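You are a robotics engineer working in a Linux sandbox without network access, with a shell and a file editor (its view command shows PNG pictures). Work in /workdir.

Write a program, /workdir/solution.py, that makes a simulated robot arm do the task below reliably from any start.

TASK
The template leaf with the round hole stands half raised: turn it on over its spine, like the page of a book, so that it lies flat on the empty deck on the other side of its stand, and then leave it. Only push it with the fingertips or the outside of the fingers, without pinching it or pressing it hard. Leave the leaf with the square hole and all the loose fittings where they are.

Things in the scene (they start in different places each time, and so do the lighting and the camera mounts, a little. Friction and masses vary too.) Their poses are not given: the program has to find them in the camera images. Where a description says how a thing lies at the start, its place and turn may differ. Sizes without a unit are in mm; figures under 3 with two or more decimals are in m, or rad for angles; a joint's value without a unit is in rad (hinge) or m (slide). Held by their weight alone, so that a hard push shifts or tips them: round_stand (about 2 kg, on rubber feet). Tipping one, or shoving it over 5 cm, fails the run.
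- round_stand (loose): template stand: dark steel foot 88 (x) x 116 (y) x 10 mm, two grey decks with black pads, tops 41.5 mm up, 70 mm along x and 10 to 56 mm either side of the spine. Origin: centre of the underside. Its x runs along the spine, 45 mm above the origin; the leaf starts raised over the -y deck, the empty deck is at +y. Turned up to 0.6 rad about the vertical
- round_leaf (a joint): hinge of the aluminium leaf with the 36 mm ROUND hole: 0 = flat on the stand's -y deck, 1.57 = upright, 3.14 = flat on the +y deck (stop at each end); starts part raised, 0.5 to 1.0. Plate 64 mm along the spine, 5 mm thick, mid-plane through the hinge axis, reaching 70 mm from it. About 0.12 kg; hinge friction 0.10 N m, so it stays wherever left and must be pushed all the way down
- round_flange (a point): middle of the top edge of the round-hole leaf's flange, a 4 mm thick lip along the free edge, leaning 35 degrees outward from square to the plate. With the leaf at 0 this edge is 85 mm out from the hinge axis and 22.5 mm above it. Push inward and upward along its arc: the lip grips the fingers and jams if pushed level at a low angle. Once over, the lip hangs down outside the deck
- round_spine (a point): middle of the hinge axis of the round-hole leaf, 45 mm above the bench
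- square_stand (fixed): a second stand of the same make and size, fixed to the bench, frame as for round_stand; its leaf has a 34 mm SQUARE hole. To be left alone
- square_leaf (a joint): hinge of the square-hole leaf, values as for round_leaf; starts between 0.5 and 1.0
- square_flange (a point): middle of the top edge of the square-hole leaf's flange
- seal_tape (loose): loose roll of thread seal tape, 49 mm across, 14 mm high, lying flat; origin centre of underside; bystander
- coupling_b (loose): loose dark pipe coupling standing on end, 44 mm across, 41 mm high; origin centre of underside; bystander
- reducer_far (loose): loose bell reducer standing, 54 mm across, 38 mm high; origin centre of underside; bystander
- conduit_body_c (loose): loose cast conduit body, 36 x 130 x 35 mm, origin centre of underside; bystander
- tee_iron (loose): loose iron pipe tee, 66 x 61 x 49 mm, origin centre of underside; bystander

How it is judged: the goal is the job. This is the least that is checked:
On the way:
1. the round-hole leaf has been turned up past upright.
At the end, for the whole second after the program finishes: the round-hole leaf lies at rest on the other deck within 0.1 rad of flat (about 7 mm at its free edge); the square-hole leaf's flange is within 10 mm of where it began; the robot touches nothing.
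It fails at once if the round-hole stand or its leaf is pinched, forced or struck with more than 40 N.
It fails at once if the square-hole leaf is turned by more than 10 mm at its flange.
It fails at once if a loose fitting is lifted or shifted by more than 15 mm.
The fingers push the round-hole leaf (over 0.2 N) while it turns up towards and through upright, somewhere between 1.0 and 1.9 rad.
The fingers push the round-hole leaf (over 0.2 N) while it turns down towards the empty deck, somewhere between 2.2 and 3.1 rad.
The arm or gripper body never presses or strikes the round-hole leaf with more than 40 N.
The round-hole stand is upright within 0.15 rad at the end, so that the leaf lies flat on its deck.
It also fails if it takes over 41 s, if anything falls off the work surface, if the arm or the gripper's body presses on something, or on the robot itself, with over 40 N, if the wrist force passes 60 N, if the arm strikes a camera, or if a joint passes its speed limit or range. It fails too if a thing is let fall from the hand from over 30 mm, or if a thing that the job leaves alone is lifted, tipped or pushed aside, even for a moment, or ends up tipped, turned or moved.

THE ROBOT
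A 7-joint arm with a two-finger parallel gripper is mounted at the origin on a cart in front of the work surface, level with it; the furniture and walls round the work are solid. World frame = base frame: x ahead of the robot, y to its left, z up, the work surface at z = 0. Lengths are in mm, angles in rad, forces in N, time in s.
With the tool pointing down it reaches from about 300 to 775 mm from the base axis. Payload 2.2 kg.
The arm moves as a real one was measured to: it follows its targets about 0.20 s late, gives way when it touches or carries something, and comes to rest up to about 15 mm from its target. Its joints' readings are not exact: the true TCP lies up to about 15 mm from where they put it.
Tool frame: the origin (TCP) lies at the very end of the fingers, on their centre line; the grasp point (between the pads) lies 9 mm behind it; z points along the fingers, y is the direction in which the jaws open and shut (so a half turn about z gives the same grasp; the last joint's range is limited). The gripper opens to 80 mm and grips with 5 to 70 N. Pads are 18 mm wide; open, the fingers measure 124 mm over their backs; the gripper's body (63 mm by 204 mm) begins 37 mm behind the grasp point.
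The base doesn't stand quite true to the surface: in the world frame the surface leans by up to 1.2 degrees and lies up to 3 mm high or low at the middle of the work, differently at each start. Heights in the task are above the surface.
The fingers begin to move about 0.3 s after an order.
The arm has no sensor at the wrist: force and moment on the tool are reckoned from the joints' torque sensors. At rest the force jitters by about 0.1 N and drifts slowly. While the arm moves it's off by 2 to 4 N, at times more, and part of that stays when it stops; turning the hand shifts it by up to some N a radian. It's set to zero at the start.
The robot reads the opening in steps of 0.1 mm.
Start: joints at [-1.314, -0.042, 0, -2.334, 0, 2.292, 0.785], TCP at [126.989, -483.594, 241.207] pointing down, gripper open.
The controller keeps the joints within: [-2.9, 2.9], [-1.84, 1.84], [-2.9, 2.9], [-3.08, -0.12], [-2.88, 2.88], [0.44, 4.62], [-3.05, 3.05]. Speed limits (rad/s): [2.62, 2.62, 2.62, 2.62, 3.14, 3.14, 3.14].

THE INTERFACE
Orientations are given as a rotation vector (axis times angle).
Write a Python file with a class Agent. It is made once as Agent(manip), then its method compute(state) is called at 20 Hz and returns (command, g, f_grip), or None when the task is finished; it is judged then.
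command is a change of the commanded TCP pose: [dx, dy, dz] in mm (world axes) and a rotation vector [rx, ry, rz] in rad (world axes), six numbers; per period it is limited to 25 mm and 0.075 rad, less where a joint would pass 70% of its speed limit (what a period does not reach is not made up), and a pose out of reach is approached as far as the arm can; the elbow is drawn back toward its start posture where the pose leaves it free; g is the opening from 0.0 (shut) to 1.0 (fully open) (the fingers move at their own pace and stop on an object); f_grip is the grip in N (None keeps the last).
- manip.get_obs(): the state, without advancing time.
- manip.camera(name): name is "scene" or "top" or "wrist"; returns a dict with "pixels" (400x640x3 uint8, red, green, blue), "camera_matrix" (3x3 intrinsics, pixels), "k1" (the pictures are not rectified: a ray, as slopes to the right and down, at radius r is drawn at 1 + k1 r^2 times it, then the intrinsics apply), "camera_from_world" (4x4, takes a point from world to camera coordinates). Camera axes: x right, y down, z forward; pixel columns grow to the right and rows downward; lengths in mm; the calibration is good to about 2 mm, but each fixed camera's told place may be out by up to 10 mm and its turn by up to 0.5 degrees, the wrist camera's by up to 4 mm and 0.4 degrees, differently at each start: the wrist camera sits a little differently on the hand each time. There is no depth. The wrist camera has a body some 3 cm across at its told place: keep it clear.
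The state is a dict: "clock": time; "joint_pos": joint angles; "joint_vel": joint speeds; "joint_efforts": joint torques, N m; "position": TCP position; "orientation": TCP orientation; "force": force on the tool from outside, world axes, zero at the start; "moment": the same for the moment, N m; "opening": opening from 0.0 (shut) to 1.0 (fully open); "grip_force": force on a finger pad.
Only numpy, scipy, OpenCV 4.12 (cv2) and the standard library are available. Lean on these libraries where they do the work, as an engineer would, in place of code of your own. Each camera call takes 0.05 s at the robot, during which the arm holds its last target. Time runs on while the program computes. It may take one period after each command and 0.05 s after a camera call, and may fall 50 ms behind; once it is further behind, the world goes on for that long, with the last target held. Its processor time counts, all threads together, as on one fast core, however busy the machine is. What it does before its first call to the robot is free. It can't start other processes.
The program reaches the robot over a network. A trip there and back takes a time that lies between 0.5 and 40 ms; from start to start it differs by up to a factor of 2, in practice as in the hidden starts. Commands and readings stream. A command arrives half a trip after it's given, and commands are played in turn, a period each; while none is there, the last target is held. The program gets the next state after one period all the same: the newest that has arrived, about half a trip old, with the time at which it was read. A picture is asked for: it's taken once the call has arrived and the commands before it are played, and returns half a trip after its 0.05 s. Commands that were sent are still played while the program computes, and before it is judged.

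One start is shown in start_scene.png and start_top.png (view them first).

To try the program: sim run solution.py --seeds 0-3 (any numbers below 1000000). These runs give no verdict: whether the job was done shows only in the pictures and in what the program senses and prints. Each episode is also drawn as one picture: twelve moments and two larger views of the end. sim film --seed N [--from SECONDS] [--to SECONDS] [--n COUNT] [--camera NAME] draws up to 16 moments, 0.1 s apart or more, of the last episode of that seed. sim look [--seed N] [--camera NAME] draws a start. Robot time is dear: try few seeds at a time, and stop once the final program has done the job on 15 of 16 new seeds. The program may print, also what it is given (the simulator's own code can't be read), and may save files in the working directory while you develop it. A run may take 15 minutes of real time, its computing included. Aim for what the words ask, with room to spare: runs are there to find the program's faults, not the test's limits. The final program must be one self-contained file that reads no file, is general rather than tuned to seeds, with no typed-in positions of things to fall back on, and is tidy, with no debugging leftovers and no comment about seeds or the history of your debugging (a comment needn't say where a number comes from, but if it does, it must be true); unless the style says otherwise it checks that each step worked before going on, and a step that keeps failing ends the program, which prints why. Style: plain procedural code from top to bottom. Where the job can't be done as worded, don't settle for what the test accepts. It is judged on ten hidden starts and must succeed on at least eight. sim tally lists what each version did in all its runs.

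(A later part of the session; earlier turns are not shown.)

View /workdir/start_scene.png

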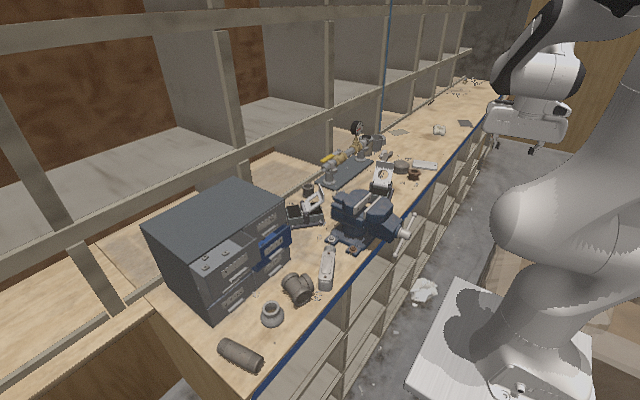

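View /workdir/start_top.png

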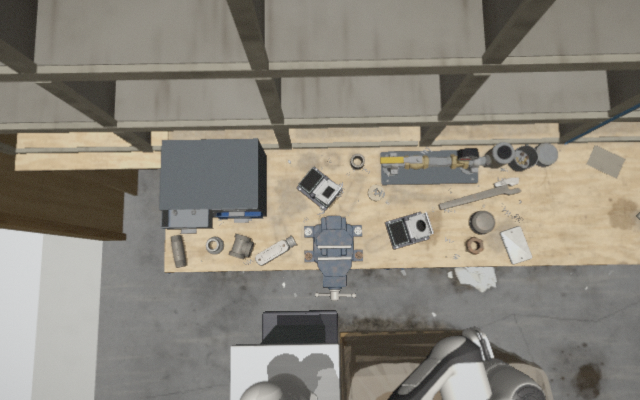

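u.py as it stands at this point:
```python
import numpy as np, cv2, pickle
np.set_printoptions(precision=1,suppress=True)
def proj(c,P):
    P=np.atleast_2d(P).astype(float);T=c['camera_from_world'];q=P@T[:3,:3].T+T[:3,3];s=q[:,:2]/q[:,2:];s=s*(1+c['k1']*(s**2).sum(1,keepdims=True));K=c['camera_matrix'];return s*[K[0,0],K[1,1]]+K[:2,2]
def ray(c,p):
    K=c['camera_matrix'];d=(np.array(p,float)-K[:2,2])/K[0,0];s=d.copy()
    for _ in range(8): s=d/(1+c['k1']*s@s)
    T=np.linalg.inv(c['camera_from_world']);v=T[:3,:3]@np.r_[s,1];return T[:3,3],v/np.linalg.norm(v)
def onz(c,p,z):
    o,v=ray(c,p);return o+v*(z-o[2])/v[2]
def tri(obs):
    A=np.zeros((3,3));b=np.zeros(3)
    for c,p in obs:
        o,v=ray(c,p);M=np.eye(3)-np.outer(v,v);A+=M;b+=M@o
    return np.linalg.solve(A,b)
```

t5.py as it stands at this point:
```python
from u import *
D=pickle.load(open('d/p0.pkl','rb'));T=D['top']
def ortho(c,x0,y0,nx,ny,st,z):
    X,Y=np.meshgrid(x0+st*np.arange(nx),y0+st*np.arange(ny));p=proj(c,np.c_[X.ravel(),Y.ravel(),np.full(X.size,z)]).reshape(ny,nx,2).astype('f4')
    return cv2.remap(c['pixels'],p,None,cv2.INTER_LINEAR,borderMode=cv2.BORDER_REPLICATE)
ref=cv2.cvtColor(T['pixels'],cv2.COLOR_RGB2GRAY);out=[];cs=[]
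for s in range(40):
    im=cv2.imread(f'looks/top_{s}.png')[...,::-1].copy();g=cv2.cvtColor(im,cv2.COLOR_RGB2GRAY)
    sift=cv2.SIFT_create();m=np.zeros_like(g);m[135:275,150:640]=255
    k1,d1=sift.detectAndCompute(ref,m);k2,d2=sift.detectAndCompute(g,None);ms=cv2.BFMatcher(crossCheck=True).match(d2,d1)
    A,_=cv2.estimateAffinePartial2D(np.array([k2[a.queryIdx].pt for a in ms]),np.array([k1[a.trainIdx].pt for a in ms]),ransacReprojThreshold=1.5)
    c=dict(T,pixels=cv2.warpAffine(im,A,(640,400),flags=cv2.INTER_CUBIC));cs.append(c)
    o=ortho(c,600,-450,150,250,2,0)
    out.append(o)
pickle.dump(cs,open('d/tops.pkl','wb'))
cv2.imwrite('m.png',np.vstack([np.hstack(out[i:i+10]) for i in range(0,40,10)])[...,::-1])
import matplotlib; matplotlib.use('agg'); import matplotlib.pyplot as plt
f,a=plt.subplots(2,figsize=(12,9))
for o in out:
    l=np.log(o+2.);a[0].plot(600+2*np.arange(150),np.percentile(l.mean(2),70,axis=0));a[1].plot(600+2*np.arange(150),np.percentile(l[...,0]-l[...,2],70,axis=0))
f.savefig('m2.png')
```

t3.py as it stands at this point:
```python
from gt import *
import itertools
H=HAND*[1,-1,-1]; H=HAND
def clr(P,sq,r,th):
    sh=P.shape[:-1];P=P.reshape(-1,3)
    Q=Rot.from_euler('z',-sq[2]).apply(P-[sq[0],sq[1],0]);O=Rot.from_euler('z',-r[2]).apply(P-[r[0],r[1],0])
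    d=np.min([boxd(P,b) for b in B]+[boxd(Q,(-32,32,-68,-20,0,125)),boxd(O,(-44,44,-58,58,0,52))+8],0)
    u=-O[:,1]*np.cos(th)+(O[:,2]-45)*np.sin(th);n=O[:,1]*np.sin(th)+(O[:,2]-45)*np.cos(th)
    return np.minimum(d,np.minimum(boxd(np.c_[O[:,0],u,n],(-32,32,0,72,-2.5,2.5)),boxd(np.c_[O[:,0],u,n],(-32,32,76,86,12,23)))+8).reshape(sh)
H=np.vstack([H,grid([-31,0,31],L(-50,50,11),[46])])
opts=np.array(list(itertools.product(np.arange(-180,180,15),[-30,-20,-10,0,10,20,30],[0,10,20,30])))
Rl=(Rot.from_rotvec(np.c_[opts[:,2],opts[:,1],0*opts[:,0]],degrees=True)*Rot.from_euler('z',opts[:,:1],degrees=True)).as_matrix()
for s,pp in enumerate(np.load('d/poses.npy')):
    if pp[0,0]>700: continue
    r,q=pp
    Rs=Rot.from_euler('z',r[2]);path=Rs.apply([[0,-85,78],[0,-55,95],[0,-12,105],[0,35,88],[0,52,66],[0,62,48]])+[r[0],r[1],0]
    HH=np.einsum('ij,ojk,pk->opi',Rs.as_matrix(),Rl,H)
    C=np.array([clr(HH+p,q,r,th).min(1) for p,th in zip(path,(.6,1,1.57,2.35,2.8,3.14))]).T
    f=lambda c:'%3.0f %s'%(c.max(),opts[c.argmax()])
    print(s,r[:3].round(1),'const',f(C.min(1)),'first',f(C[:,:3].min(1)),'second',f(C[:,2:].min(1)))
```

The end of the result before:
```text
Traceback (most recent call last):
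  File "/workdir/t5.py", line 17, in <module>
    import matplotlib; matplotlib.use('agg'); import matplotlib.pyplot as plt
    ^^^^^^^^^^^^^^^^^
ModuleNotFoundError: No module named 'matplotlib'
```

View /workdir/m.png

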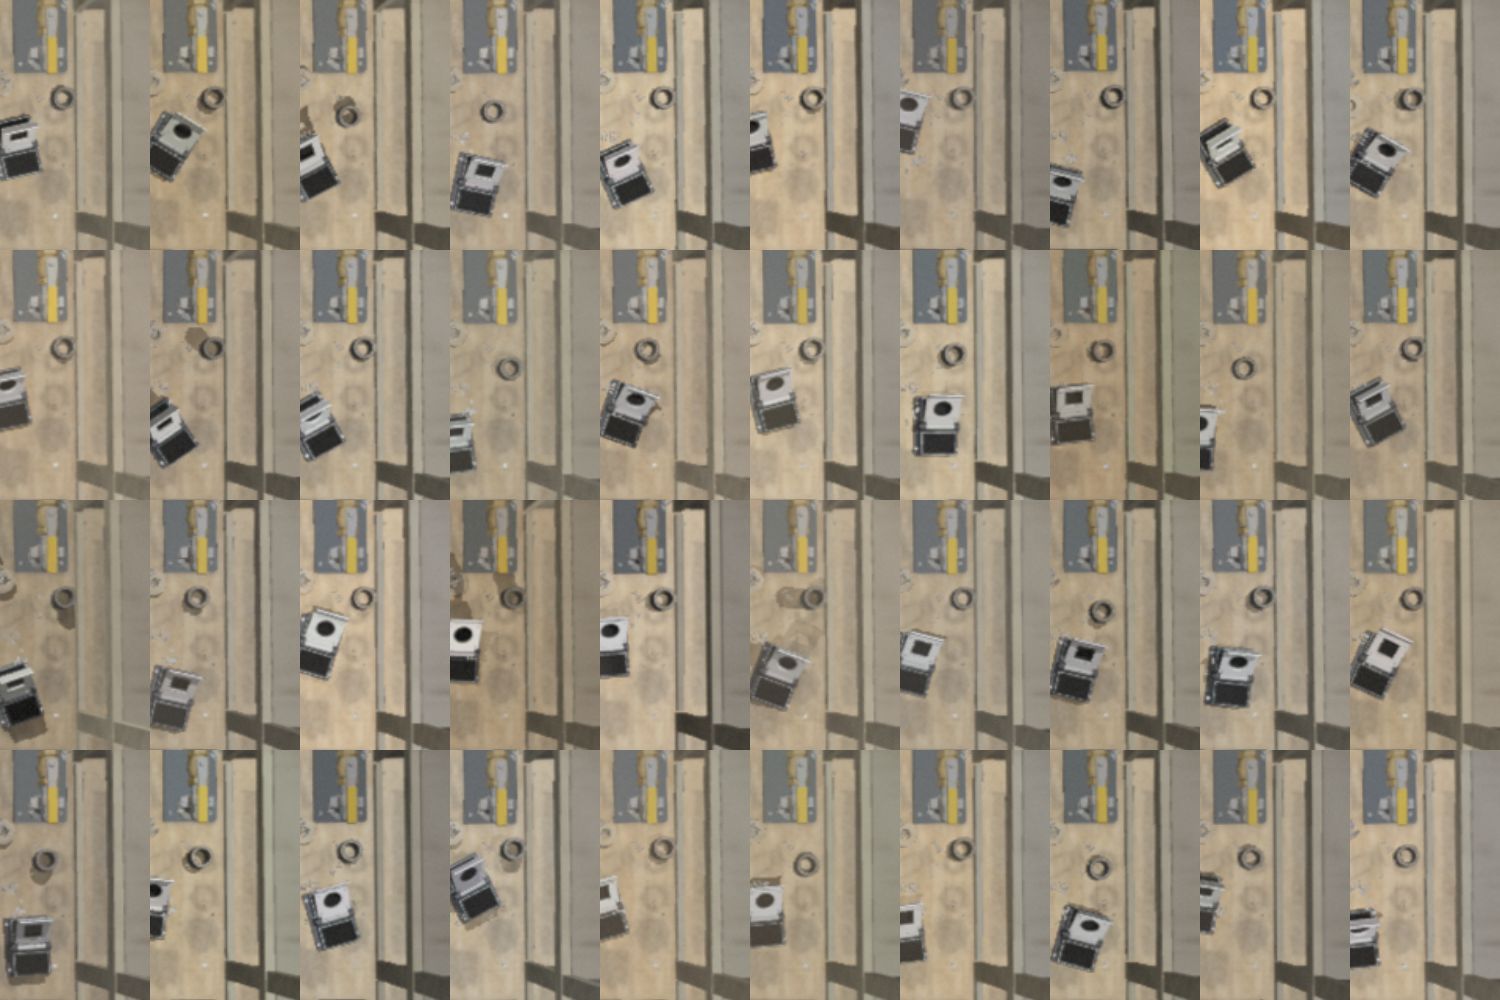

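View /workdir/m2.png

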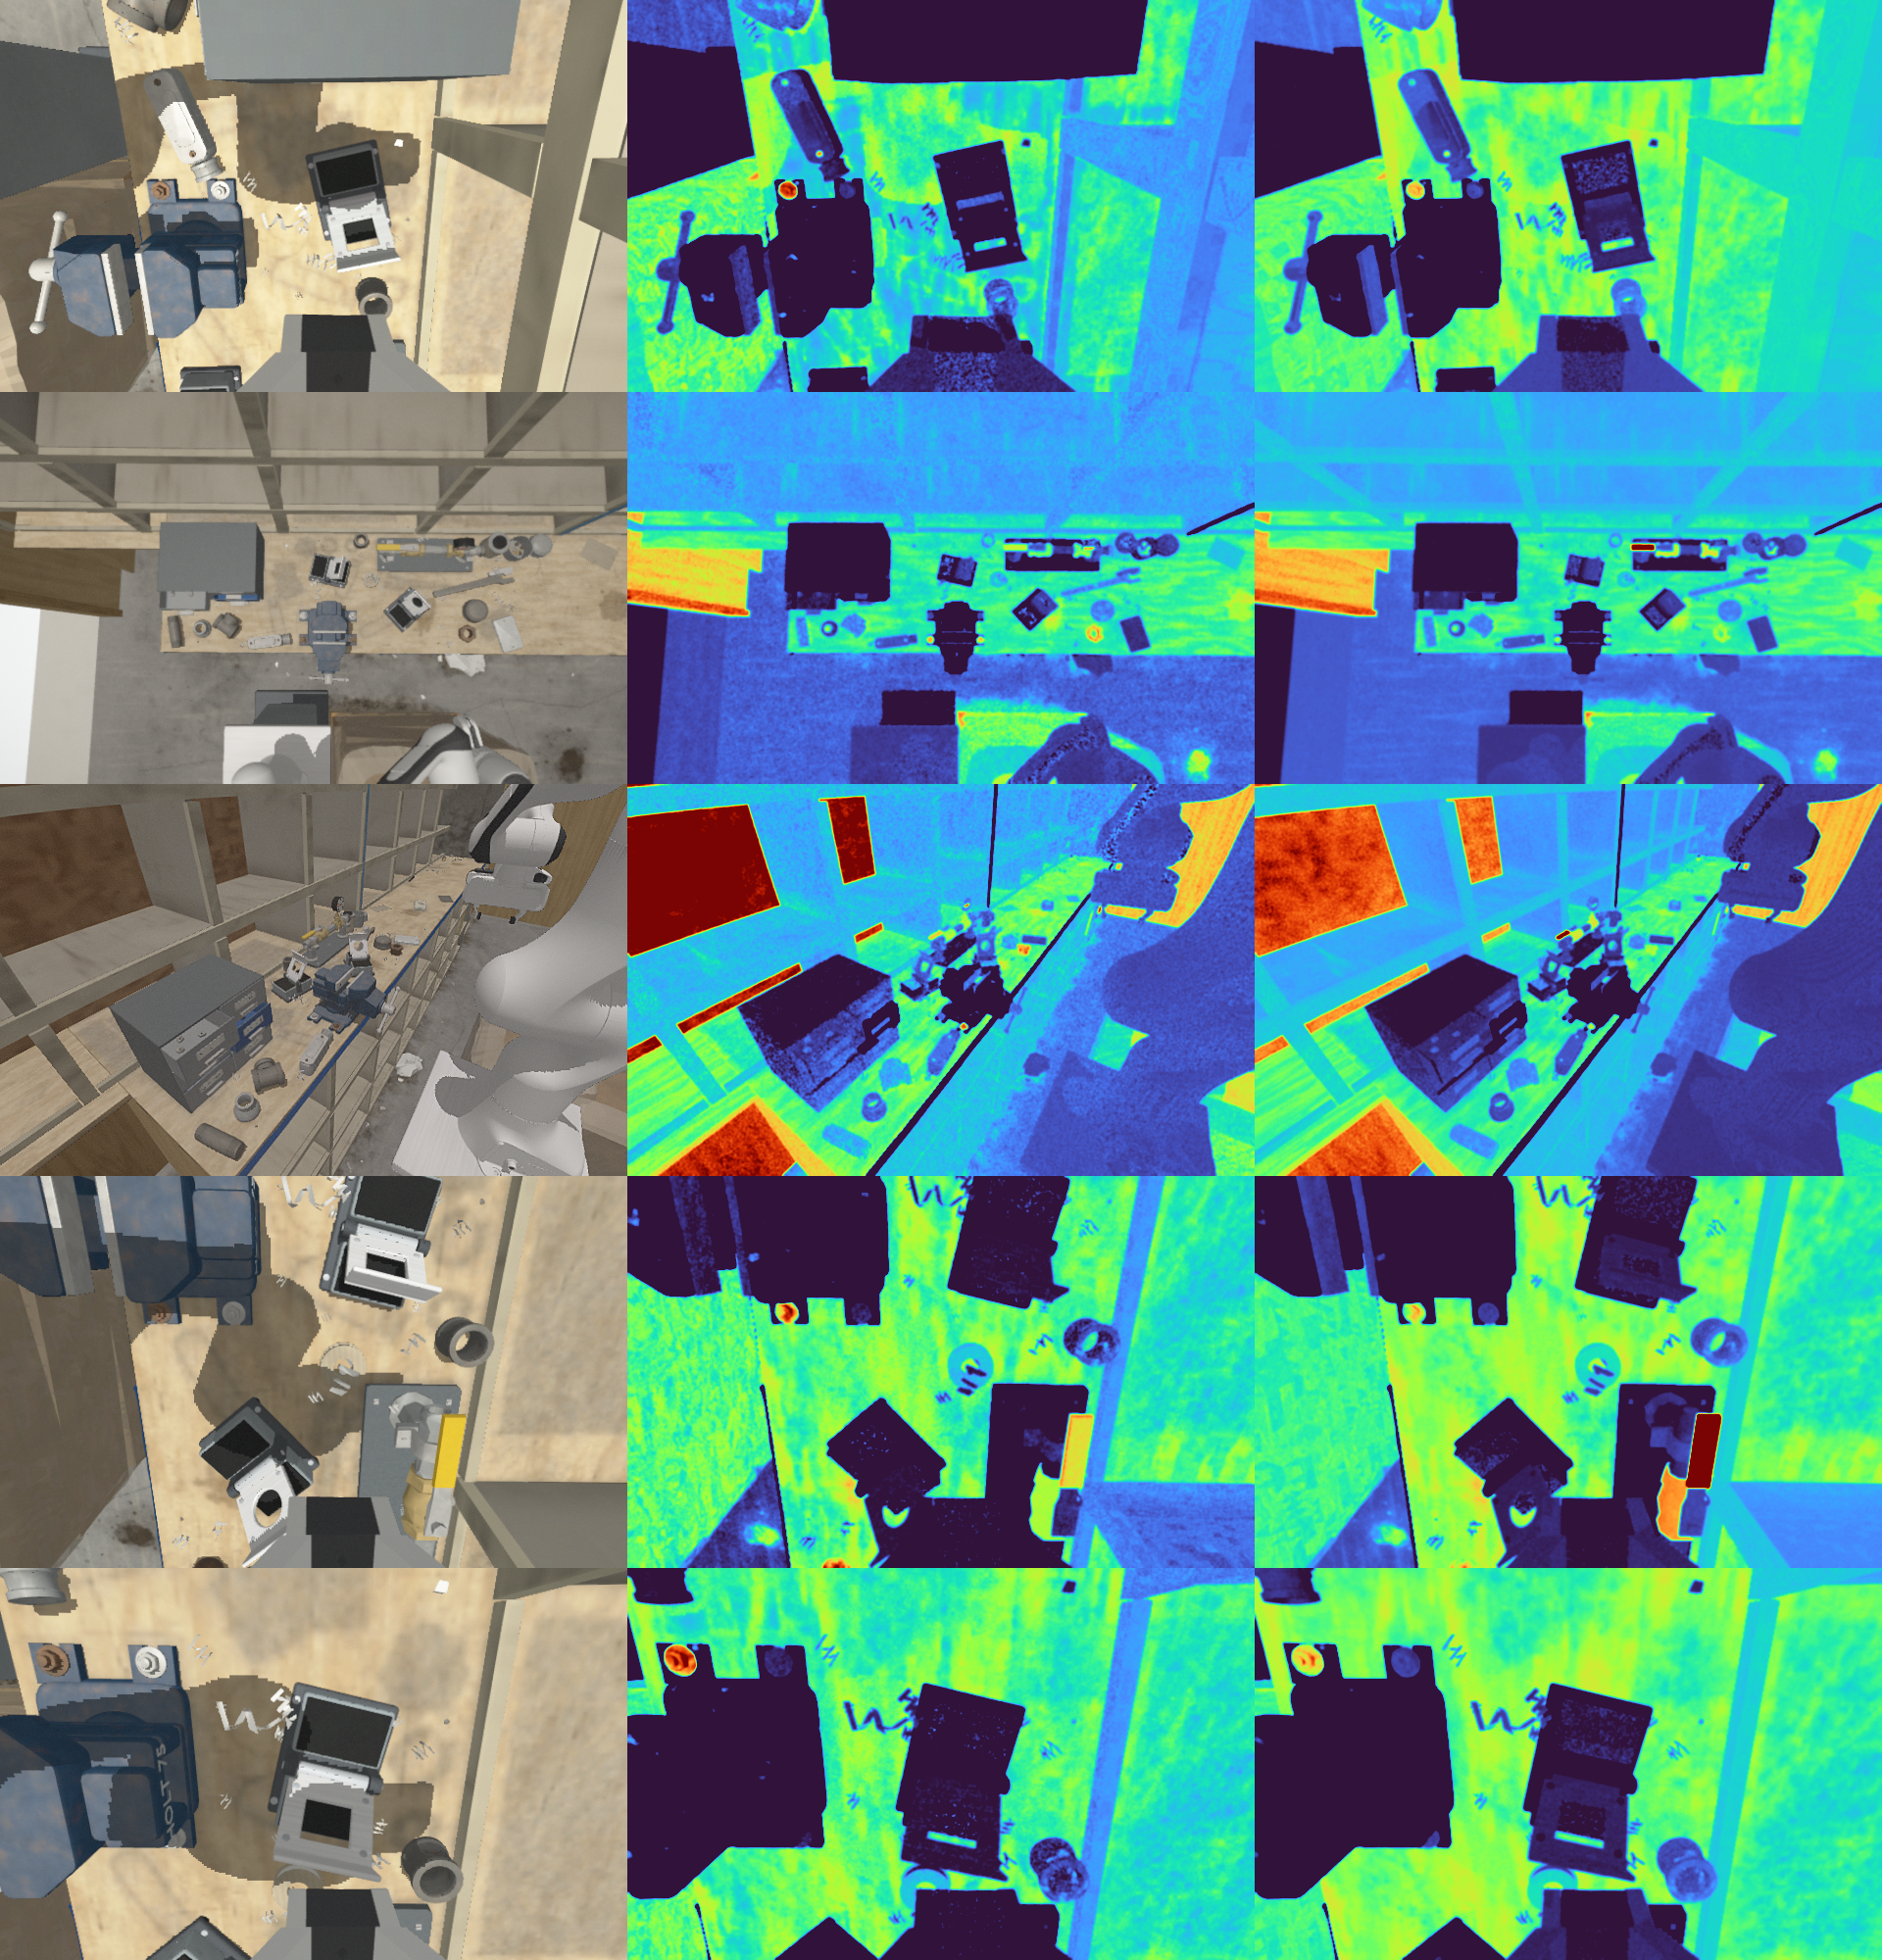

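```bash
cd /workdir; cat > solution.py <<'E'
"""Turn the round-hole template leaf over its spine onto the empty deck.

The top camera finds the two stands and the shelf front. The wrist camera measures each
stand, tells the holes apart and maps the free space round them. The shut fingers then push
the leaf along its arc, with the hand turned and leant so that its body clears the clutter.

Units are mm, rad, N and s. A stand is (x, y, z, yaw). A hand attitude is (yaw, lean about
world x, lean about world y), with the fingers pointing straight down at zero lean.
"""
import itertools
from types import SimpleNamespace

import cv2
import numpy as np
from scipy import ndimage
from scipy.optimize import least_squares
from scipy.spatial.transform import Rotation

# The stand, in its own frame; leaf points are (along the spine, out from it, off the plate).
SPINE_Z, DECK_Z = 45.0, 41.5
FOOT_HALF = (44.0, 58.0)
PAD_HALF, PAD_Y = (32.0, 20.0), 33.0
LEAF_HALF, LEAF_REACH, LEAF_FACE = 32.0, 70.0, 2.5
FLANGE_TOP = (85.0, 22.5)
HOLE_OUT, ROUND_RADIUS, SQUARE_HALF = 42.0, 18.0, 17.0

# The hand, in the tool frame.
TIP_CORNERS = np.array([[x, y, 0.0] for x in (-9, 9) for y in (-13, 13)])
BODY_CENTRE, BODY_HALF = np.array([0.0, 0.0, -79.0]), np.array([31.5, 102.0, 33.0])
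CAMERA_BALL = (75.0, -7.0, -91.0, 22.0)
WRIST_BACK, WRIST_ASIDE, WRIST_RADIUS = 219.0, 88.0, 65.0

PERIOD, LAG_PERIODS, TIME_LIMIT = 0.05, 4, 41.0
TRAVEL_Z, TRAVEL_SPEED, TURN_SPEED = 245.0, 260.0, 1.25
PUSH_SPEED, PUSH_TURN_SPEED, PRESS_SPEED = 40.0, 0.5, 12.0
LOOK_ATTITUDE = np.array([np.pi / 2, 0.0, 0.0])
SEATED_FORCE, GUARD_FORCE = 8.0, 20.0
VOXEL = 6.0


class StepFailed(Exception):
    """A step did not work; the message says why."""


# ---------------------------------------------------------------- geometry

def stand_to_world(stand, points):
    return np.asarray(points, float) @ Rotation.from_euler("z", stand[3]).as_matrix().T + stand[:3]


def world_to_stand(stand, points):
    return (points - stand[:3]) @ Rotation.from_euler("z", stand[3]).as_matrix()


def leaf_to_stand(angle, points):
    along, out, off = np.moveaxis(np.asarray(points, float), -1, 0)
    cos, sin = np.cos(angle), np.sin(angle)
    return np.stack(np.broadcast_arrays(along, off * sin - out * cos,
                                        SPINE_Z + out * sin + off * cos), axis=-1)


def hand_rotation(attitude):
    attitude = np.asarray(attitude, float)
    return (Rotation.from_rotvec(attitude[..., [1, 2, 0]] * [1, 1, 0])
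            * Rotation.from_rotvec(attitude[..., [1, 2, 0]] * [0, 0, 1])
            * Rotation.from_euler("x", np.pi))


# ---------------------------------------------------------------- pictures

def take_picture(manip, name):
    """A camera's picture, with two channels added: log brightness and warmth, log(red/blue)."""
    picture = dict(manip.camera(name))
    logs = np.log(cv2.GaussianBlur(picture["pixels"].astype(np.float32), (0, 0), 0.6) + 8)
    picture["light"] = logs.mean(axis=2)
    picture["warmth"] = logs[..., 0] - logs[..., 2]
    return picture


def project(picture, points):
    pose, matrix = picture["camera_from_world"], picture["camera_matrix"]
    seen = points @ pose[:3, :3].T + pose[:3, 3]
    slopes = np.clip(seen[..., :2] / np.maximum(seen[..., 2:], 1.0), -2, 2)
    slopes = slopes * (1 + picture["k1"] * (slopes ** 2).sum(axis=-1, keepdims=True))
    return slopes * np.diag(matrix)[:2] + matrix[:2, 2]


def sample(image, pixels, order=1, mode="nearest"):
    return ndimage.map_coordinates(image, [pixels[..., 1], pixels[..., 0]], order=order, mode=mode)


def plan_view(picture, channel, xs, ys, z):
    """A channel of the picture as it falls on the level plane at height z, indexed [x, y]."""
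    grid = np.stack(np.broadcast_arrays(xs[:, None], ys[None, :], z), axis=-1)
    return sample(picture[channel], project(picture, grid))


def template_grid(reach, step, yaw):
    """Stand-frame x and y at each cell of a square template for a stand turned by yaw."""
    ticks = np.arange(-(reach // step), reach // step + 1) * step
    x, y = np.meshgrid(ticks, ticks, indexing="ij")
    return x * np.cos(yaw) + y * np.sin(yaw), y * np.cos(yaw) - x * np.sin(yaw)


def correlate(view, template, mask):
    """Normalised correlation with the template centred on each cell of the view."""
    score = cv2.matchTemplate(view, template.astype(np.float32), cv2.TM_CCOEFF_NORMED,
                              mask=mask.astype(np.float32))
    score = np.where(np.abs(score) <= 1, score, 0)
    return np.pad(score, len(template) // 2, constant_values=-1)


def find_stands(top):
    """Rough poses of both stands: grey patches on the wood, a dark pad beside a bright leaf."""
    step = 4
    xs, ys = np.arange(230, 850, step), np.arange(-850, 850, step)
    yaws = np.arange(-0.72, 0.73, 0.12)
    light, warmth = (plan_view(top, name, xs, ys, DECK_Z) for name in ("light", "warmth"))
    scores = []
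    for yaw in yaws:
        x, y = template_grid(90, step, yaw)
        foot = (abs(x) < FOOT_HALF[0]) & (abs(y) < FOOT_HALF[1])
        pad = (abs(x) < PAD_HALF[0]) & (abs(y - PAD_Y) < PAD_HALF[1])
        leaf = (abs(x) < LEAF_HALF) & (y < 2) & (y > -50) & (np.hypot(x, y + 30) > 14)
        shade = np.select([pad, leaf, foot], [0.0, 1.0, 0.45], 1.0)
        near = (abs(x) < 56) & (y < 70)
        scores.append(correlate(light, shade, near & (y > -40))
                      + correlate(warmth, ~foot, near & (y > -85) & (abs(y + 65) > 10)))
    scores = np.array(scores) / 2
    stands = []
    for _ in range(2):
        turn, i, j = np.unravel_index(scores.argmax(), scores.shape)
        if scores[turn, i, j] < 0.55:
            raise StepFailed("the top camera does not show two stands")
        stands.append(np.array([xs[i], ys[j], 0.0, yaws[turn]]))
        scores[:, np.hypot(xs[:, None] - xs[i], ys[None, :] - ys[j]) < 90] = -1
    return stands


def find_shelf_front(top, stand):
    """World x of the shelves: the first long dark line across the bench behind the stand."""
    xs = stand[0] + np.arange(40, 400, 2.0)
    light = plan_view(top, "light", xs, stand[1] + np.arange(-200, 200, 4.0), 0.0)
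    groove = np.median(np.minimum(light[:-8], light[8:]) - light[4:-4], axis=1)
    lines = np.flatnonzero((groove > 0.04) & (groove == ndimage.maximum_filter1d(groove, 7)))
    if not len(lines):
        raise StepFailed("the top camera does not show the foot of the shelves")
    return xs[4 + lines[0]]


def spot_stand(picture, guess):
    """Correct a rough stand pose by finding the empty deck's black pad near it."""
    step = 1.5
    centre = stand_to_world(guess, [0, PAD_Y, DECK_Z])
    ticks = np.arange(-90, 90, step)
    light = plan_view(picture, "light", centre[0] + ticks, centre[1] + ticks, centre[2])
    yaws = guess[3] + np.arange(-0.3, 0.31, 0.05)
    scores = []
    for yaw in yaws:
        x, y = template_grid(45, step, yaw)
        outside = np.maximum(abs(x) - PAD_HALF[0], abs(y) - PAD_HALF[1])
        scores.append(correlate(light, outside > 0, outside < 5))
    turn, i, j = np.unravel_index(np.argmax(scores), np.shape(scores))
    pad = np.array([centre[0] + ticks[i], centre[1] + ticks[j], guess[2], yaws[turn]])
    return np.append(stand_to_world(pad, [0, -PAD_Y, 0]), pad[3])


def fit_stand(picture, stand, side):
    """Fit the stand to the edges of the pad on its +y (side 1) or -y deck; None if it is hidden."""
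    spread = np.linspace(-0.85, 0.85, 14)
    outward = np.repeat([[1, 0, 0], [-1, 0, 0], [0, 1, 0], [0, -1, 0]], len(spread), axis=0)
    along = outward[:, [1, 0, 2]]
    edge = ((outward + along * np.tile(spread, 4)[:, None]) * [*PAD_HALF, 0]
            + [0, side * PAD_Y, DECK_Z])
    grey = picture["pixels"].mean(axis=2)
    for reach in (6.0, 3.0, 2.0):
        pixels = project(picture, stand_to_world(stand, edge))
        tangent = project(picture, stand_to_world(stand, edge + along)) - pixels
        normal = tangent[:, ::-1] * [1, -1] / np.linalg.norm(tangent, axis=1, keepdims=True)
        normal *= np.sign((normal * (pixels - pixels.mean(axis=0))).sum(axis=1, keepdims=True))
        offsets = np.arange(-reach, reach + 0.1, 0.25)
        probes = pixels[:, None] + offsets[:, None] * normal[:, None]
        inner, outer = (sample(grey, probes + way * normal[:, None]) for way in (-0.75, 0.75))
        rise = (outer - inner) / (inner + 8) ** (1.0 if reach > 2 else 0.0)
        found = pixels + offsets[rise.argmax(axis=1), None] * normal

        def misfit(pose):
            return ((project(picture, stand_to_world(pose, edge)) - found) * normal).sum(axis=1)

        fit = least_squares(misfit, stand, loss="cauchy", f_scale=0.7, x_scale=[1, 1, 3, 0.02])
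        stand = fit.x
    contrast = (sample(picture["light"], found + 2 * normal)
                - sample(picture["light"], found - 2 * normal))
    good = (abs(fit.fun) < 1) & (contrast > 0.12)
    return stand if good.mean() > 0.7 and abs(stand[2]) < 35 else None


def edge_strength(picture, stand, angles, outline):
    """How clearly, 0 to 1, an outline on the leaf shows in the picture at each hinge angle."""
    strengths = []
    for face in (-2.0, 0.0, 2.0):
        points = leaf_to_stand(angles[:, None], outline + [0, 0, face])
        pixels = project(picture, stand_to_world(stand, points))
        tangent, middle = np.diff(pixels, axis=1), (pixels[:, 1:] + pixels[:, :-1]) / 2
        normal = 1.3 * tangent[..., ::-1] * [1, -1] / np.linalg.norm(tangent, axis=2, keepdims=True)
        steps = [sample(picture[name], middle + normal) - sample(picture[name], middle - normal)
                 for name in ("light", "warmth")]
        strengths.append(np.tanh(np.hypot(steps[0], 1.5 * steps[1]) / 0.3))
    return np.max(strengths, axis=0).mean(axis=1)


def measure_leaf(picture, stand):
    """The leaf's hinge angle, and by how much its hole looks more round than square."""
    def polyline(corners, count):
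        return np.concatenate([np.linspace(a, b, count, endpoint=False)
                               for a, b in zip(corners, corners[1:])] + [corners[-1:]])

    side = np.array([[LEAF_HALF, 14, 0], [LEAF_HALF, 42, 0], [LEAF_HALF, LEAF_REACH, 0],
                     [LEAF_HALF, *FLANGE_TOP]])
    rim = polyline(np.vstack([side, [[0, *FLANGE_TOP]], side[::-1] * [-1, 1, 1]]), 8)
    turn = np.linspace(0, 2 * np.pi, 49)
    circle = ROUND_RADIUS * np.stack([np.cos(turn), np.sin(turn), 0 * turn], axis=1)
    square = SQUARE_HALF * polyline([[1, 1, 0], [1, -1, 0], [-1, -1, 0], [-1, 1, 0], [1, 1, 0]], 12)
    angles = np.arange(0.2, 3.35, 0.015)
    holes = np.array([edge_strength(picture, stand, angles, hole + [0, HOLE_OUT, 0])
                      for hole in (circle, square)])
    score = (edge_strength(picture, stand, angles, rim) + holes.max(axis=0)) / 2
    best = score.argmax()
    if score[best] < 0.5:
        raise StepFailed("the wrist camera does not show the leaf on its stand")
    return angles[best], holes[0, best] - holes[1, best]


# ---------------------------------------------------------------- free space

def bare_wood(picture, stands, margin):
    """The pixels, less a margin, that are about as warm as the bench beside the stands."""
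    turn = np.linspace(0, 2 * np.pi, 60)
    ring = 95 * np.stack([np.cos(turn), np.sin(turn), 0 * turn], axis=1)
    pixels = project(picture, np.vstack([stand[:3] + ring for stand in stands]))
    pixels = pixels[((pixels > 0) & (pixels < picture["warmth"].shape[::-1])).all(axis=1)]
    warmth = cv2.blur(picture["warmth"], (3, 3))
    if len(pixels) < 15:
        return np.zeros(warmth.shape, np.uint8)
    bench = np.percentile(sample(warmth, pixels), 75)
    wood = ((warmth > bench - 0.17) & (warmth < bench + 0.14)).astype(np.uint8)
    wood = cv2.morphologyEx(wood, cv2.MORPH_CLOSE, np.ones((margin, margin), np.uint8))
    return cv2.erode(wood, np.ones((margin, margin), np.uint8))


def map_clearance(views, target, other, other_angle, shelf_x):
    """A function giving the distance from points to the nearest obstacle round the target stand.

    Space is free where some view, given as (picture, shift into the arm's frame, margin in
    pixels), looks through it at bare wood. All the rest counts as solid.
    """
    corner = target[:3] + [-270, -270, 36]
    shape = (90, 90, 52)
    cells = corner + VOXEL * np.indices(shape).reshape(3, -1).T
    unseen = np.arange(len(cells))
    for picture, shift, margin in views:
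        wood = bare_wood(picture, [target, other], margin)
        pixels = project(picture, cells[unseen] - shift)
        unseen = unseen[sample(wood, pixels, order=0, mode="constant") == 0]
    solid = np.zeros(len(cells), bool)
    solid[unseen] = True

    for stand in (target, other):
        x, y, z = world_to_stand(stand, cells).T
        solid[(abs(x) < FOOT_HALF[0] + 20) & (abs(y + 8) < FOOT_HALF[1] + 28)] = False
    for stand in (target, other):
        x, y, z = world_to_stand(stand, cells).T
        solid[(abs(x) < FOOT_HALF[0]) & (abs(y) < FOOT_HALF[1]) & (z < SPINE_Z + 3)] = True
    _, flange_y, flange_z = leaf_to_stand(other_angle, [0, *FLANGE_TOP])
    free_edge_y = min(flange_y, -LEAF_REACH * np.cos(other_angle))
    solid[(abs(x) < LEAF_HALF + 8) & (y > free_edge_y - 10) & (y < 0) & (z < flange_z + 8)] = True

    solid = solid.reshape(shape)
    field = VOXEL * (ndimage.distance_transform_edt(~solid) - ndimage.distance_transform_edt(solid))
    field -= np.sign(field) * VOXEL / 2

    def clearance(points):
        index = np.moveaxis((points - corner) / VOXEL, -1, 0)
        distance = ndimage.map_coordinates(field, index, order=1, mode="nearest")
        return np.minimum(distance, shelf_x - points[..., 0])

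    return clearance


# ---------------------------------------------------------------- planning the push

def push_point(angle, offset):
    """Where, in the stand frame, the fingertip's leading edge is when the leaf is at this angle.

    It starts on the outside of the flange and moves in to the back of the plate, so that the
    push goes inward and upward while the gripper's body stays above the flange.
    """
    out = np.interp(angle, [0.5, 0.75, 1.0, 1.3, 1.57, np.pi], [74, 69, 66, 62, 60, 61])
    off = np.interp(angle, [0.5, 0.75, 1.0], [1.0, -4.0, -5.0])
    off += np.interp(angle, [1.0, 1.57], [0.0, 5.0 - LEAF_FACE])
    return leaf_to_stand(angle, [offset, out, off])


def push_stations(start, offset):
    """(leaf angle, fingertip point) pairs from just short of the leaf until it lies flat."""
    angles = np.linspace(start, np.pi, max(2, round((np.pi - start) / 0.22) + 1))
    rise = np.interp(start, [0.5, 1.0, 1.57, np.pi], [0.5, 0.15, 0.0, -np.pi / 2])
    stand_off = 20 * np.array([0, np.cos(rise), np.sin(rise)])
    return ([(start, push_point(start, offset) - stand_off)]
            + [(angle, push_point(angle, offset)) for angle in angles])


def tcp_positions(stand, angle, point, rotations):
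    """For each hand rotation, the TCP position that puts the fingertip's leading edge at point."""
    heading = max(angle, np.pi / 2)
    push = stand_to_world(stand, [0, np.sin(heading), np.cos(heading)]) - stand[:3]
    corners = TIP_CORNERS @ rotations.transpose(0, 2, 1)
    lead = corners @ push
    weights = np.exp(lead / 4)
    contact = (weights[..., None] * corners).sum(axis=1) / weights.sum(axis=1, keepdims=True)
    contact += (lead.max(axis=1) - contact @ push)[:, None] * push
    return stand_to_world(stand, point) - contact


def hand_balls():
    """Balls (x, y, z, radius) in the tool frame that cover the gripper's body, camera and stem."""
    radius = 10.0
    x, y, z = BODY_HALF - radius
    body = [[*(BODY_CENTRE + corner), radius]
            for corner in itertools.product((-x, x), np.linspace(-y, y, 11), (-z, z))]
    stem = [[0, 0, -back, 48] for back in (150, 190, 230)]
    return np.array(body + stem + [CAMERA_BALL])


def hand_clearance(clearance, positions, rotations):
    """For each hand pose, the least distance from the hand and wrist to an obstacle."""
    balls = hand_balls()
    centres = positions[:, None] + balls[:, :3] @ rotations.transpose(0, 2, 1)
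    axis = rotations[:, :, 2]
    inward = -positions * [1, 1, 0]
    inward -= axis * (inward * axis).sum(axis=1, keepdims=True)
    inward /= np.linalg.norm(inward, axis=1, keepdims=True)
    wrist = positions - WRIST_BACK * axis + WRIST_ASIDE * inward
    return np.minimum((clearance(centres) - balls[:, 3]).min(axis=1),
                      clearance(wrist) - WRIST_RADIUS)


def leaf_clearance(stand, angle, positions, rotations):
    """For each hand pose, the least distance from the gripper's body and camera to the flange."""
    edge = [[x, *FLANGE_TOP] for x in np.linspace(-LEAF_HALF, LEAF_HALF, 5)]
    edge = (stand_to_world(stand, leaf_to_stand(angle, edge)) - positions[:, None]) @ rotations
    beyond = abs(edge - BODY_CENTRE) - BODY_HALF
    body = np.linalg.norm(np.maximum(beyond, 0), axis=2) + np.minimum(beyond.max(axis=2), 0)
    camera = np.linalg.norm(edge - CAMERA_BALL[:3], axis=2) - CAMERA_BALL[3]
    return np.minimum(body, camera).min(axis=1)


def plan_push(stand, start, clearance):
    """Hand poses (position, attitude) along the leaf's arc, and the least clearance they keep.

    Dynamic programming picks an attitude for each station, trading clearance against leaning
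    and turning. The push is beside the hole, on whichever side leaves more room.
    """
    bearing = np.arctan2(stand[1], stand[0])
    options = np.array(list(itertools.product(bearing + np.arange(-1.9, 3.4, 0.2),
                                              np.arange(0, 0.5, 0.12),
                                              np.arange(-0.48, 0.3, 0.12))))
    turn = np.linalg.norm(options[:, None] - options[None], axis=2)
    turn_cost = np.where(turn < 0.27, 0.25 * turn, np.inf)
    lean_cost = 0.25 * (options[:, 1:] ** 2).sum(axis=1)
    leans = stand_to_world(stand, options[:, [1, 2, 0]] * [1, 1, 0]) - stand[:3]
    attitudes = np.column_stack([options[:, 0], leans[:, :2]])
    rotations = hand_rotation(attitudes).as_matrix()

    plans = []
    for offset in (-13.0, 13.0):
        total, stages = None, []
        for angle, point in push_stations(start, offset):
            positions = tcp_positions(stand, angle, point, rotations)
            room = np.minimum(hand_clearance(clearance, positions, rotations),
                              leaf_clearance(stand, angle, positions, rotations) + 6)
            cost = 4 * np.exp(-room / 7) + lean_cost
            before = None if total is None else (total + turn_cost).argmin(axis=1)
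            total = cost if total is None else cost + (total + turn_cost).min(axis=1)
            stages.append((positions, room, before))
        choice, poses, least = total.argmin(), [], np.inf
        for positions, room, before in reversed(stages):
            poses.insert(0, np.append(positions[choice], attitudes[choice]))
            least = min(least, room[choice])
            choice = None if before is None else before[choice]
        plans.append((total.min(), np.array(poses), least))
    return min(plans, key=lambda plan: plan[0])[1:]


# ---------------------------------------------------------------- moving

def step_to(arm, pose, gain):
    """Command one period toward pose, trimming out the arm's lasting position error at this gain."""
    arm.trail = arm.trail[1:] + [pose[:3]]
    error = arm.trail[0] - arm.state["position"]
    arm.trim = np.clip(arm.trim + gain * PERIOD * error, -15, 15)
    target, rotation = pose[:3] + arm.trim, hand_rotation(pose[3:])
    command = np.append(target - arm.target, (rotation * arm.rotation.inv()).as_rotvec())
    arm.pose, arm.target, arm.rotation = pose, target, rotation
    yield command, 0.0, 20.0


def hold(arm, seconds, gain=2.0):
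    for _ in range(round(seconds / PERIOD)):
        yield from step_to(arm, arm.pose, gain)


def move(arm, poses, speed=TRAVEL_SPEED, turn_speed=TURN_SPEED, gain=0.0):
    """Move smoothly through the poses. Stops early, returning False, if the hand meets a force."""
    poses = np.vstack([arm.pose, poses])
    legs = np.diff(poses, axis=0)
    times = np.append(0, np.cumsum(1e-6 + np.maximum(np.linalg.norm(legs[:, :3], axis=1) / speed,
                                                     np.linalg.norm(legs[:, 3:], axis=1) / turn_speed)))
    ticks = np.arange(-3 * PERIOD, times[-1] + 4 * PERIOD, PERIOD)
    path = np.column_stack([np.interp(ticks, times, column) for column in poses.T])
    rest_force = arm.state["force"]
    for pose in ndimage.uniform_filter1d(path, 7, axis=0, mode="nearest"):
        yield from step_to(arm, pose, gain)
        if np.linalg.norm(arm.state["force"] - rest_force) > GUARD_FORCE:
            return False
    return True


def travel(arm, poses):
    """Move through space that should be free."""
    if not (yield from move(arm, poses)):
        raise StepFailed("the hand met something on its way")


def raised(pose, z):
    return np.array([pose[0], pose[1], z, *pose[3:]])


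def look_pose(stand, shelf_x):
    """A pose from which the wrist camera sees the stand, drawn back from the shelves."""
    x, y, _ = stand_to_world(stand, [0, 50, 0])
    return np.array([min(x - 30, shelf_x - BODY_HALF[1] - 55), y - 50, TRAVEL_Z, *LOOK_ATTITUDE])


def inspect_stand(arm, pose, guess):
    """Look at a stand from pose and measure it and its leaf."""
    yield from travel(arm, pose)
    yield from hold(arm, 0.4, gain=0.0)
    for _ in range(3):
        picture = take_picture(arm.manip, "wrist")
        stand = fit_stand(picture, spot_stand(picture, guess), 1)
        if stand is not None:
            angle, roundness = measure_leaf(picture, stand)
            return SimpleNamespace(stand=stand, angle=angle, roundness=roundness, pose=arm.pose,
                                   picture=picture, shift=(stand - guess)[:3] * [1, 1, 0])
        yield from travel(arm, arm.pose + [-25, 0, 0, 0, 0, 0])
        yield from hold(arm, 0.4, gain=0.0)
    raise StepFailed("the wrist camera does not find the empty deck where the top camera saw it")


def press_flat(arm, flat):
    """Lower the fingers toward the pose at which the leaf is flat; True if its stop is felt."""
    yield from hold(arm, 0.3)
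    rest_force = arm.state["force"][2]
    while arm.pose[2] > flat[2] - 20 and arm.state["position"][2] > flat[2] - 9:
        yield from step_to(arm, arm.pose - [0, 0, PRESS_SPEED * PERIOD, 0, 0, 0], 0.0)
        if arm.state["force"][2] - rest_force > SEATED_FORCE:
            return arm.state["position"][2] < flat[2] + 9
    return False


def push_leaf(arm, poses, shelf_x):
    """Come down beside the leaf, push it over, press it flat and rise. True if it was seated."""
    hover = raised(poses[0], TRAVEL_Z)
    turning_x = shelf_x - 190
    if hover[0] > turning_x or arm.pose[0] > turning_x:
        middle = (arm.pose + hover) / 2
        yield from travel(arm, [[min(middle[0], turning_x), *middle[1:]],
                                [min(hover[0], turning_x), *hover[1:]]])
    yield from travel(arm, [hover, raised(hover, poses[0][2] + 70)])
    yield from hold(arm, 0.3)
    pushed = yield from move(arm, poses[0], speed=80.0, gain=1.0)
    if pushed:
        yield from hold(arm, 0.4)
        arc = np.vstack([poses[1:-1], raised(poses[-1], poses[-1][2] + 9)])
        pushed = yield from move(arm, arc, PUSH_SPEED, PUSH_TURN_SPEED, gain=1.5)
    seated = pushed and (yield from press_flat(arm, poses[-1]))
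    if not pushed:
        yield from move(arm, np.append(arm.trail[0], arm.pose[3:]))
    yield from move(arm, raised(arm.pose, arm.pose[2] + 20), speed=80.0)
    yield from travel(arm, raised(arm.pose, TRAVEL_Z))
    if arm.pose[0] > turning_x:
        yield from travel(arm, [turning_x, *arm.pose[1:]])
    return seated


# ---------------------------------------------------------------- the job

def turn_leaf(arm):
    top, scene = take_picture(arm.manip, "top"), take_picture(arm.manip, "scene")
    near_guess, far_guess = sorted(find_stands(top), key=lambda stand: stand[0])
    shelf_x = find_shelf_front(top, far_guess)

    # Measure both stands, photographing the clutter on the way from one to the other.
    near = yield from inspect_stand(arm, look_pose(near_guess, shelf_x), near_guess)
    far_pose = look_pose(far_guess, shelf_x)
    survey = []
    for aside in ([-10, -170, 0], [-110, -90, 0], [-110, 10, 15], [-10, 60, 30]):
        yield from travel(arm, far_pose + [*aside, 0, 0, 0])
        survey.append(take_picture(arm.manip, "wrist"))
    far = yield from inspect_stand(arm, far_pose, far_guess)

    other, target = sorted([near, far], key=lambda seen: seen.roundness)
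    if not other.roundness < 0 < target.roundness:
        raise StepFailed("the round hole cannot be told from the square one")
    shelf_x += far.shift[0]
    views = [(top, target.shift, 3), (scene, np.zeros(3), 9)]
    views += [(picture, np.zeros(3), 5) for picture in survey + [near.picture, far.picture]]
    clearance = map_clearance(views, target.stand, other.stand, other.angle, shelf_x)

    # Push, then look; push again from wherever the leaf is if it is not flat and time allows.
    stand, angle = target.stand, target.angle
    while True:
        poses, room = plan_push(stand, min(angle, 2.9), clearance)
        print(f"leaf at {angle:.2f} rad; pushing with {room:.0f} mm clear round the hand")
        if room < -5:
            raise StepFailed("there is no room for the hand beside the leaf")
        seated = yield from push_leaf(arm, poses, shelf_x)
        yield from travel(arm, target.pose)
        yield from hold(arm, 0.4, gain=0.0)
        picture = take_picture(arm.manip, "wrist")
        fits = [fit for side in (-1, 1) if (fit := fit_stand(picture, stand, side)) is not None]
        if not fits:
            raise StepFailed("the stand is no longer where it was")
        stand = fits[0]
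        angle, _ = measure_leaf(picture, stand)
        if seated and angle > np.pi - 0.1:
            print(f"done: the leaf was felt to stop on the deck and is seen at {angle:.2f} rad")
            return
        if arm.state["clock"] > TIME_LIMIT - 9 - 2 * (np.pi - angle):
            raise StepFailed(f"the leaf is seen at {angle:.2f} rad, its stop was "
                             f"{'' if seated else 'not '}felt, and there is no time to push again")


def run(arm):
    position, rotation = arm.state["position"], Rotation.from_rotvec(arm.state["orientation"])
    tool_x = rotation.apply([1, 0, 0])
    arm.pose = np.append(position, [np.arctan2(tool_x[1], tool_x[0]), 0, 0])
    arm.target, arm.rotation = position, rotation
    arm.trim, arm.trail = np.zeros(3), [position] * (LAG_PERIODS + 2)
    try:
        yield from turn_leaf(arm)
    except StepFailed as failure:
        print(f"stopped: {failure}")


class Agent:
    def __init__(self, manip):
        self.arm = SimpleNamespace(manip=manip)
        self.commands = run(self.arm)

    def compute(self, state):
        self.arm.state = state
        return next(self.commands, None)
E
cat > t6.py <<'E'
from u import *
import solution as S, time
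np.set_printoptions(precision=2)
class M:
    def __init__(s,c): s.c=c
    def camera(s,n): return s.c
pic=lambda c:S.take_picture(M(c),'')
if __name__=='__main__':
  import re
  src=open('solution.py').read().replace('for _ in range(2):\n        turn','for _ in range(3):\n        turn').replace('< 0.55','< 0').replace('0.0, yaws[turn]]))','scores[turn,i,j], yaws[turn]]))')
  ns={};exec(src,ns);out=[]
  for s,c in enumerate(pickle.load(open('d/tops.pkl','rb'))):
    p=pic(c);t=time.time();st=ns['find_stands'](p);t=time.time()-t
    a=sorted(st[:2],key=lambda q:-q[0]);out.append(np.array(a)[:,[0,1,3]])
    print(s,*a,st[2],S.find_shelf_front(p,a[0]),round(t,2))
  np.save('d/poses.npy',out)
  for f,G in (('p1',[(505,-392,0,.6),(631,-152,0,-.12)]),('p2',[(448,-407,0,.12),(652,-80,0,.24)])):
    V,L=pickle.load(open(f'd/{f}.pkl','rb'));G=S.find_stands(pic(V[0][1]));print(G)
    for g in G:
      for i,(st,c) in enumerate(V[2:]):
        px=proj(c,S.stand_to_world(g,[[0,33,41],[0,-40,90]]))
        if not((px>20)&(px<[620,340])).all(): continue
        p=pic(c);t=time.time();a=S.spot_stand(p,g);b=S.fit_stand(p,a,1)
        try: r=np.array(S.measure_leaf(p,b)) if b is not None else None
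        except Exception as e: r=e
        print(f,i,a,b,r,round(time.time()-t,2))
E
python3 t6.py
```

```text
0 [ 626.   -154.      0.84   -0.24] [ 506.   -386.      0.87    0.72] [ 486.   -146.      0.56    0.  ] 750.0 0.27
1 [ 630.   -158.      0.86    0.6 ] [ 434.   -402.      0.85   -0.12] [ 486.   -146.      0.59    0.  ] 752.0 0.27
2 [ 610.   -118.      0.84   -0.48] [ 454.   -390.      0.85   -0.6 ] [730.   310.     0.52   0.  ] 750.0 0.27
3 [646.   -82.     0.85   0.24] [ 446.  -402.     0.9    0. ] [ 486.   -146.      0.58    0.  ] 750.0 0.26
4 [ 638.   -102.      0.84   -0.36] [ 454.   -454.      0.81   -0.12] [ 486.   -146.      0.58    0.  ] 752.0 0.27
5 [ 594.   -162.      0.85   -0.24] [ 506.   -334.      0.83   -0.48] [ 486.   -146.      0.63    0.  ] 752.0 0.26
6 [ 594.   -206.      0.81    0.24] [ 474.   -362.      0.82   -0.6 ] [ 486.   -146.      0.56    0.  ] 750.0 0.27
7 [602.   -62.     0.86   0.24] [ 434.   -338.      0.87   -0.12] [ 486.  -150.     0.6    0. ] 754.0 0.26
8 [ 642.   -142.      0.83   -0.48] [ 454.   -454.      0.88    0.  ] [ 486.   -146.      0.59    0.  ] 752.0 0.27
9 [ 638.   -122.      0.82    0.6 ] [ 530.   -322.      0.86    0.  ] [734.   306.     0.53   0.  ] 750.0 0.27
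10 [ 606.   -150.      0.82   -0.12] [ 518.   -350.      0.85    0.6 ] [ 486.   -146.      0.63    0.  ] 752.0 0.27
11 [626.   -86.     0.83  -0.6 ] [ 466.   -382.      0.85   -0.6 ] [734.   310.     0.53   0.  ] 750.0 0.27
12 [622.   -98.     0.84  -0.48] [ 454.   -370.      0.86   -0.36] [ 486.  -146.     0.6    0. ] 752.0 0.26
13 [598.   -62.     0.82  -0.12] [ 458.   -370.      0.85    0.36] [ 486.   -146.      0.62    0.  ] 750.0 0.26
14 [ 642.   -122.      0.83    0.36] [ 446.   -402.      0.88    0.  ] [ 486.   -142.      0.61    0.  ] 748.0 0.27
15 [ 642.   -146.      0.75   -0.24] [ 486.   -422.      0.75   -0.6 ] [ 486.   -146.      0.59    0.  ] 750.0 0.27
16 [666.   -98.     0.83   0.12] [ 522.   -386.      0.85    0.36] [ 486.   -146.      0.55    0.  ] 752.0 0.27
17 [ 634.   -122.      0.79    0.  ] [ 482.   -342.      0.84   -0.12] [ 486.   -146.      0.56    0.  ] 752.0 0.27
18 [582.   -70.     0.86   0.12] [ 482.   -334.      0.89    0.  ] [ 486.   -146.      0.55    0.  ] 748.0 0.26
19 [ 642.   -126.      0.81   -0.48] [ 454.   -366.      0.91    0.  ] [ 486.   -146.      0.62    0.  ] 750.0 0.26
20 [622.   -62.     0.83  -0.36] [ 506.   -386.      0.73    0.48] [ 486.   -142.      0.62    0.  ] 816.0 0.26
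21 [634.   -54.     0.8    0.24] [ 506.   -326.      0.83   -0.48] [ 486.  -142.     0.6    0. ] 752.0 0.26
22 [ 626.   -158.      0.86    0.36] [ 442.   -390.      0.85   -0.36] [ 486.  -146.     0.6    0. ] 752.0 0.26
23 [ 610.   -146.      0.85    0.12] [ 446.   -406.      0.86    0.12] [734.   314.     0.53   0.  ] 752.0 0.27
24 [ 606.   -154.      0.85    0.  ] [ 454.   -406.      0.75   -0.48] [ 486.   -142.      0.57    0.  ] 752.0 0.27
25 [646.   -98.     0.8    0.36] [ 486.   -378.      0.8    -0.48] [734.   314.     0.53   0.  ] 752.0 0.27
26 [ 618.   -122.      0.84    0.24] [ 466.   -374.      0.86    0.36] [734.   310.     0.53   0.  ] 750.0 0.28
27 [ 642.   -110.      0.83    0.24] [ 454.   -446.      0.81   -0.48] [ 486.   -146.      0.61    0.  ] 752.0 0.27
28 [654.   -98.     0.82   0.12] [ 454.   -350.      0.88    0.36] [ 486.   -146.      0.57    0.  ] 750.0 0.27
29 [ 646.   -122.      0.86    0.48] [ 482.   -382.      0.88    0.  ] [ 486.   -146.      0.61    0.  ] 750.0 0.28
30 [650.   -58.     0.79   0.  ] [ 454.   -366.      0.84    0.24] [ 486.   -142.      0.58    0.  ] 750.0 0.27
31 [ 586.   -134.      0.83    0.12] [ 486.   -354.      0.85   -0.24] [ 486.   -146.      0.55    0.  ] 750.0 0.27
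32 [ 658.   -114.      0.86   -0.24] [ 466.   -366.      0.86    0.12] [ 486.   -146.      0.64    0.  ] 752.0 0.27
33 [ 634.   -170.      0.83   -0.48] [ 490.   -366.      0.85   -0.24] [ 486.   -142.      0.64    0.  ] 752.0 0.28
34 [ 598.   -130.      0.81   -0.24] [ 474.   -378.      0.77    0.24] [ 486.   -146.      0.59    0.  ] 752.0 0.28
35 [ 618.   -114.      0.78    0.  ] [ 450.   -414.      0.78   -0.48] [ 486.   -146.      0.52    0.  ] 752.0 0.28
36 [598.   -82.     0.8   -0.12] [ 474.   -442.      0.8    -0.48] [ 486.   -146.      0.53    0.  ] 750.0 0.28
37 [654.   -74.     0.84   0.36] [ 514.   -366.      0.84   -0.6 ] [ 486.   -146.      0.56    0.  ] 752.0 0.27
38 [ 586.   -146.      0.8     0.12] [ 510.   -318.      0.84   -0.12] [ 486.   -142.      0.55    0.  ] 750.0 0.28
39 [606.   -70.     0.84  -0.12] [ 506.   -378.      0.86   -0.12] [ 486.   -142.      0.53    0.  ] 752.0 0.27
[array([ 506.  , -386.  ,    0.  ,    0.72]), array([ 626.  , -154.  ,    0.  ,   -0.24])]
p1 0 [ 492.5  -407.      0.      0.72] [ 493.89 -406.58    3.59    0.72] [1.   0.22] 0.08
p1 1 [ 495.5  -407.      0.      0.72] [ 496.48 -406.09    2.73    0.73] [0.95 0.31] 0.08
p1 2 [ 497.   -404.      0.      0.72] [ 497.08 -403.77    0.68    0.73] [0.95 0.35] 0.08
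p1 3 [ 495.5  -414.5     0.      0.72] [ 498.56 -406.32   13.54    0.72] [1.03 0.22] 0.09
p1 4 [ 621.5  -172.      0.     -0.24] [ 621.74 -171.27    3.29   -0.22] [ 1.   -0.08] 0.09
p1 5 [ 618.5  -169.      0.     -0.24] [ 619.67 -169.29    4.92   -0.23] [0.98 0.01] 0.09
[array([ 442., -410.,    0.,    0.]), array([638.  , -90.  ,   0.  ,   0.24])]
p2 2 [ 433.15 -417.46    0.      0.05] [ 433.74 -418.33   -5.41    0.04] [1.   0.39] 0.08
p2 7 [ 436.  -423.5    0.    -0. ] [ 437.   -421.87    2.72    0.03] [0.94 0.37] 0.08
p2 8 [ 437.65 -423.46    0.      0.05] [ 436.8  -422.28    2.22    0.03] [0.92 0.4 ] 0.08
p2 14 [ 434.5 -426.5    0.    -0. ] [ 439.51 -422.62    8.25    0.02] [1.03 0.33] 0.08
p2 4 [642.5  -94.5    0.     0.24] [641.31 -94.9    0.63   0.21] [ 0.79 -0.16] 0.08
p2 7 [636.5  -99.     0.     0.24] [635.95 -99.09  -0.31   0.22] [0.86 0.02] 0.08
p2 8 [635.   -99.     0.     0.24] [ 632.92 -100.1     2.02    0.22] [0.82 0.06] 0.08
p2 9 [639.39 -99.35   0.     0.19] [636.96 -98.88   6.13   0.21] [ 1.96 -0.03] 0.08
p2 11 [ 642.39 -100.85    0.      0.19] [640.83 -99.77   5.47   0.2 ] [ 0.85 -0.09] 0.08
p2 12 [ 640.89 -102.35    0.      0.19] [ 641.76 -102.01    0.84    0.2 ] [ 0.83 -0.09] 0.08
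p2 13 [ 639.39 -100.85    0.      0.19] [ 640.22 -101.27   -2.65    0.2 ] [ 0.79 -0.03] 0.07
p2 14 [ 641.   -102.      0.      0.24] [ 639.54 -101.65   -3.63    0.21] [0.8  0.03] 0.08
p2 15 [ 641.   -103.5     0.      0.24] [ 640.31 -101.39   -2.57    0.21] [1.39 0.2 ] 0.08
p2 16 [ 641.   -102.      0.      0.24] [ 640.41 -101.69   -0.96    0.21] [0.97 0.03] 0.07
```

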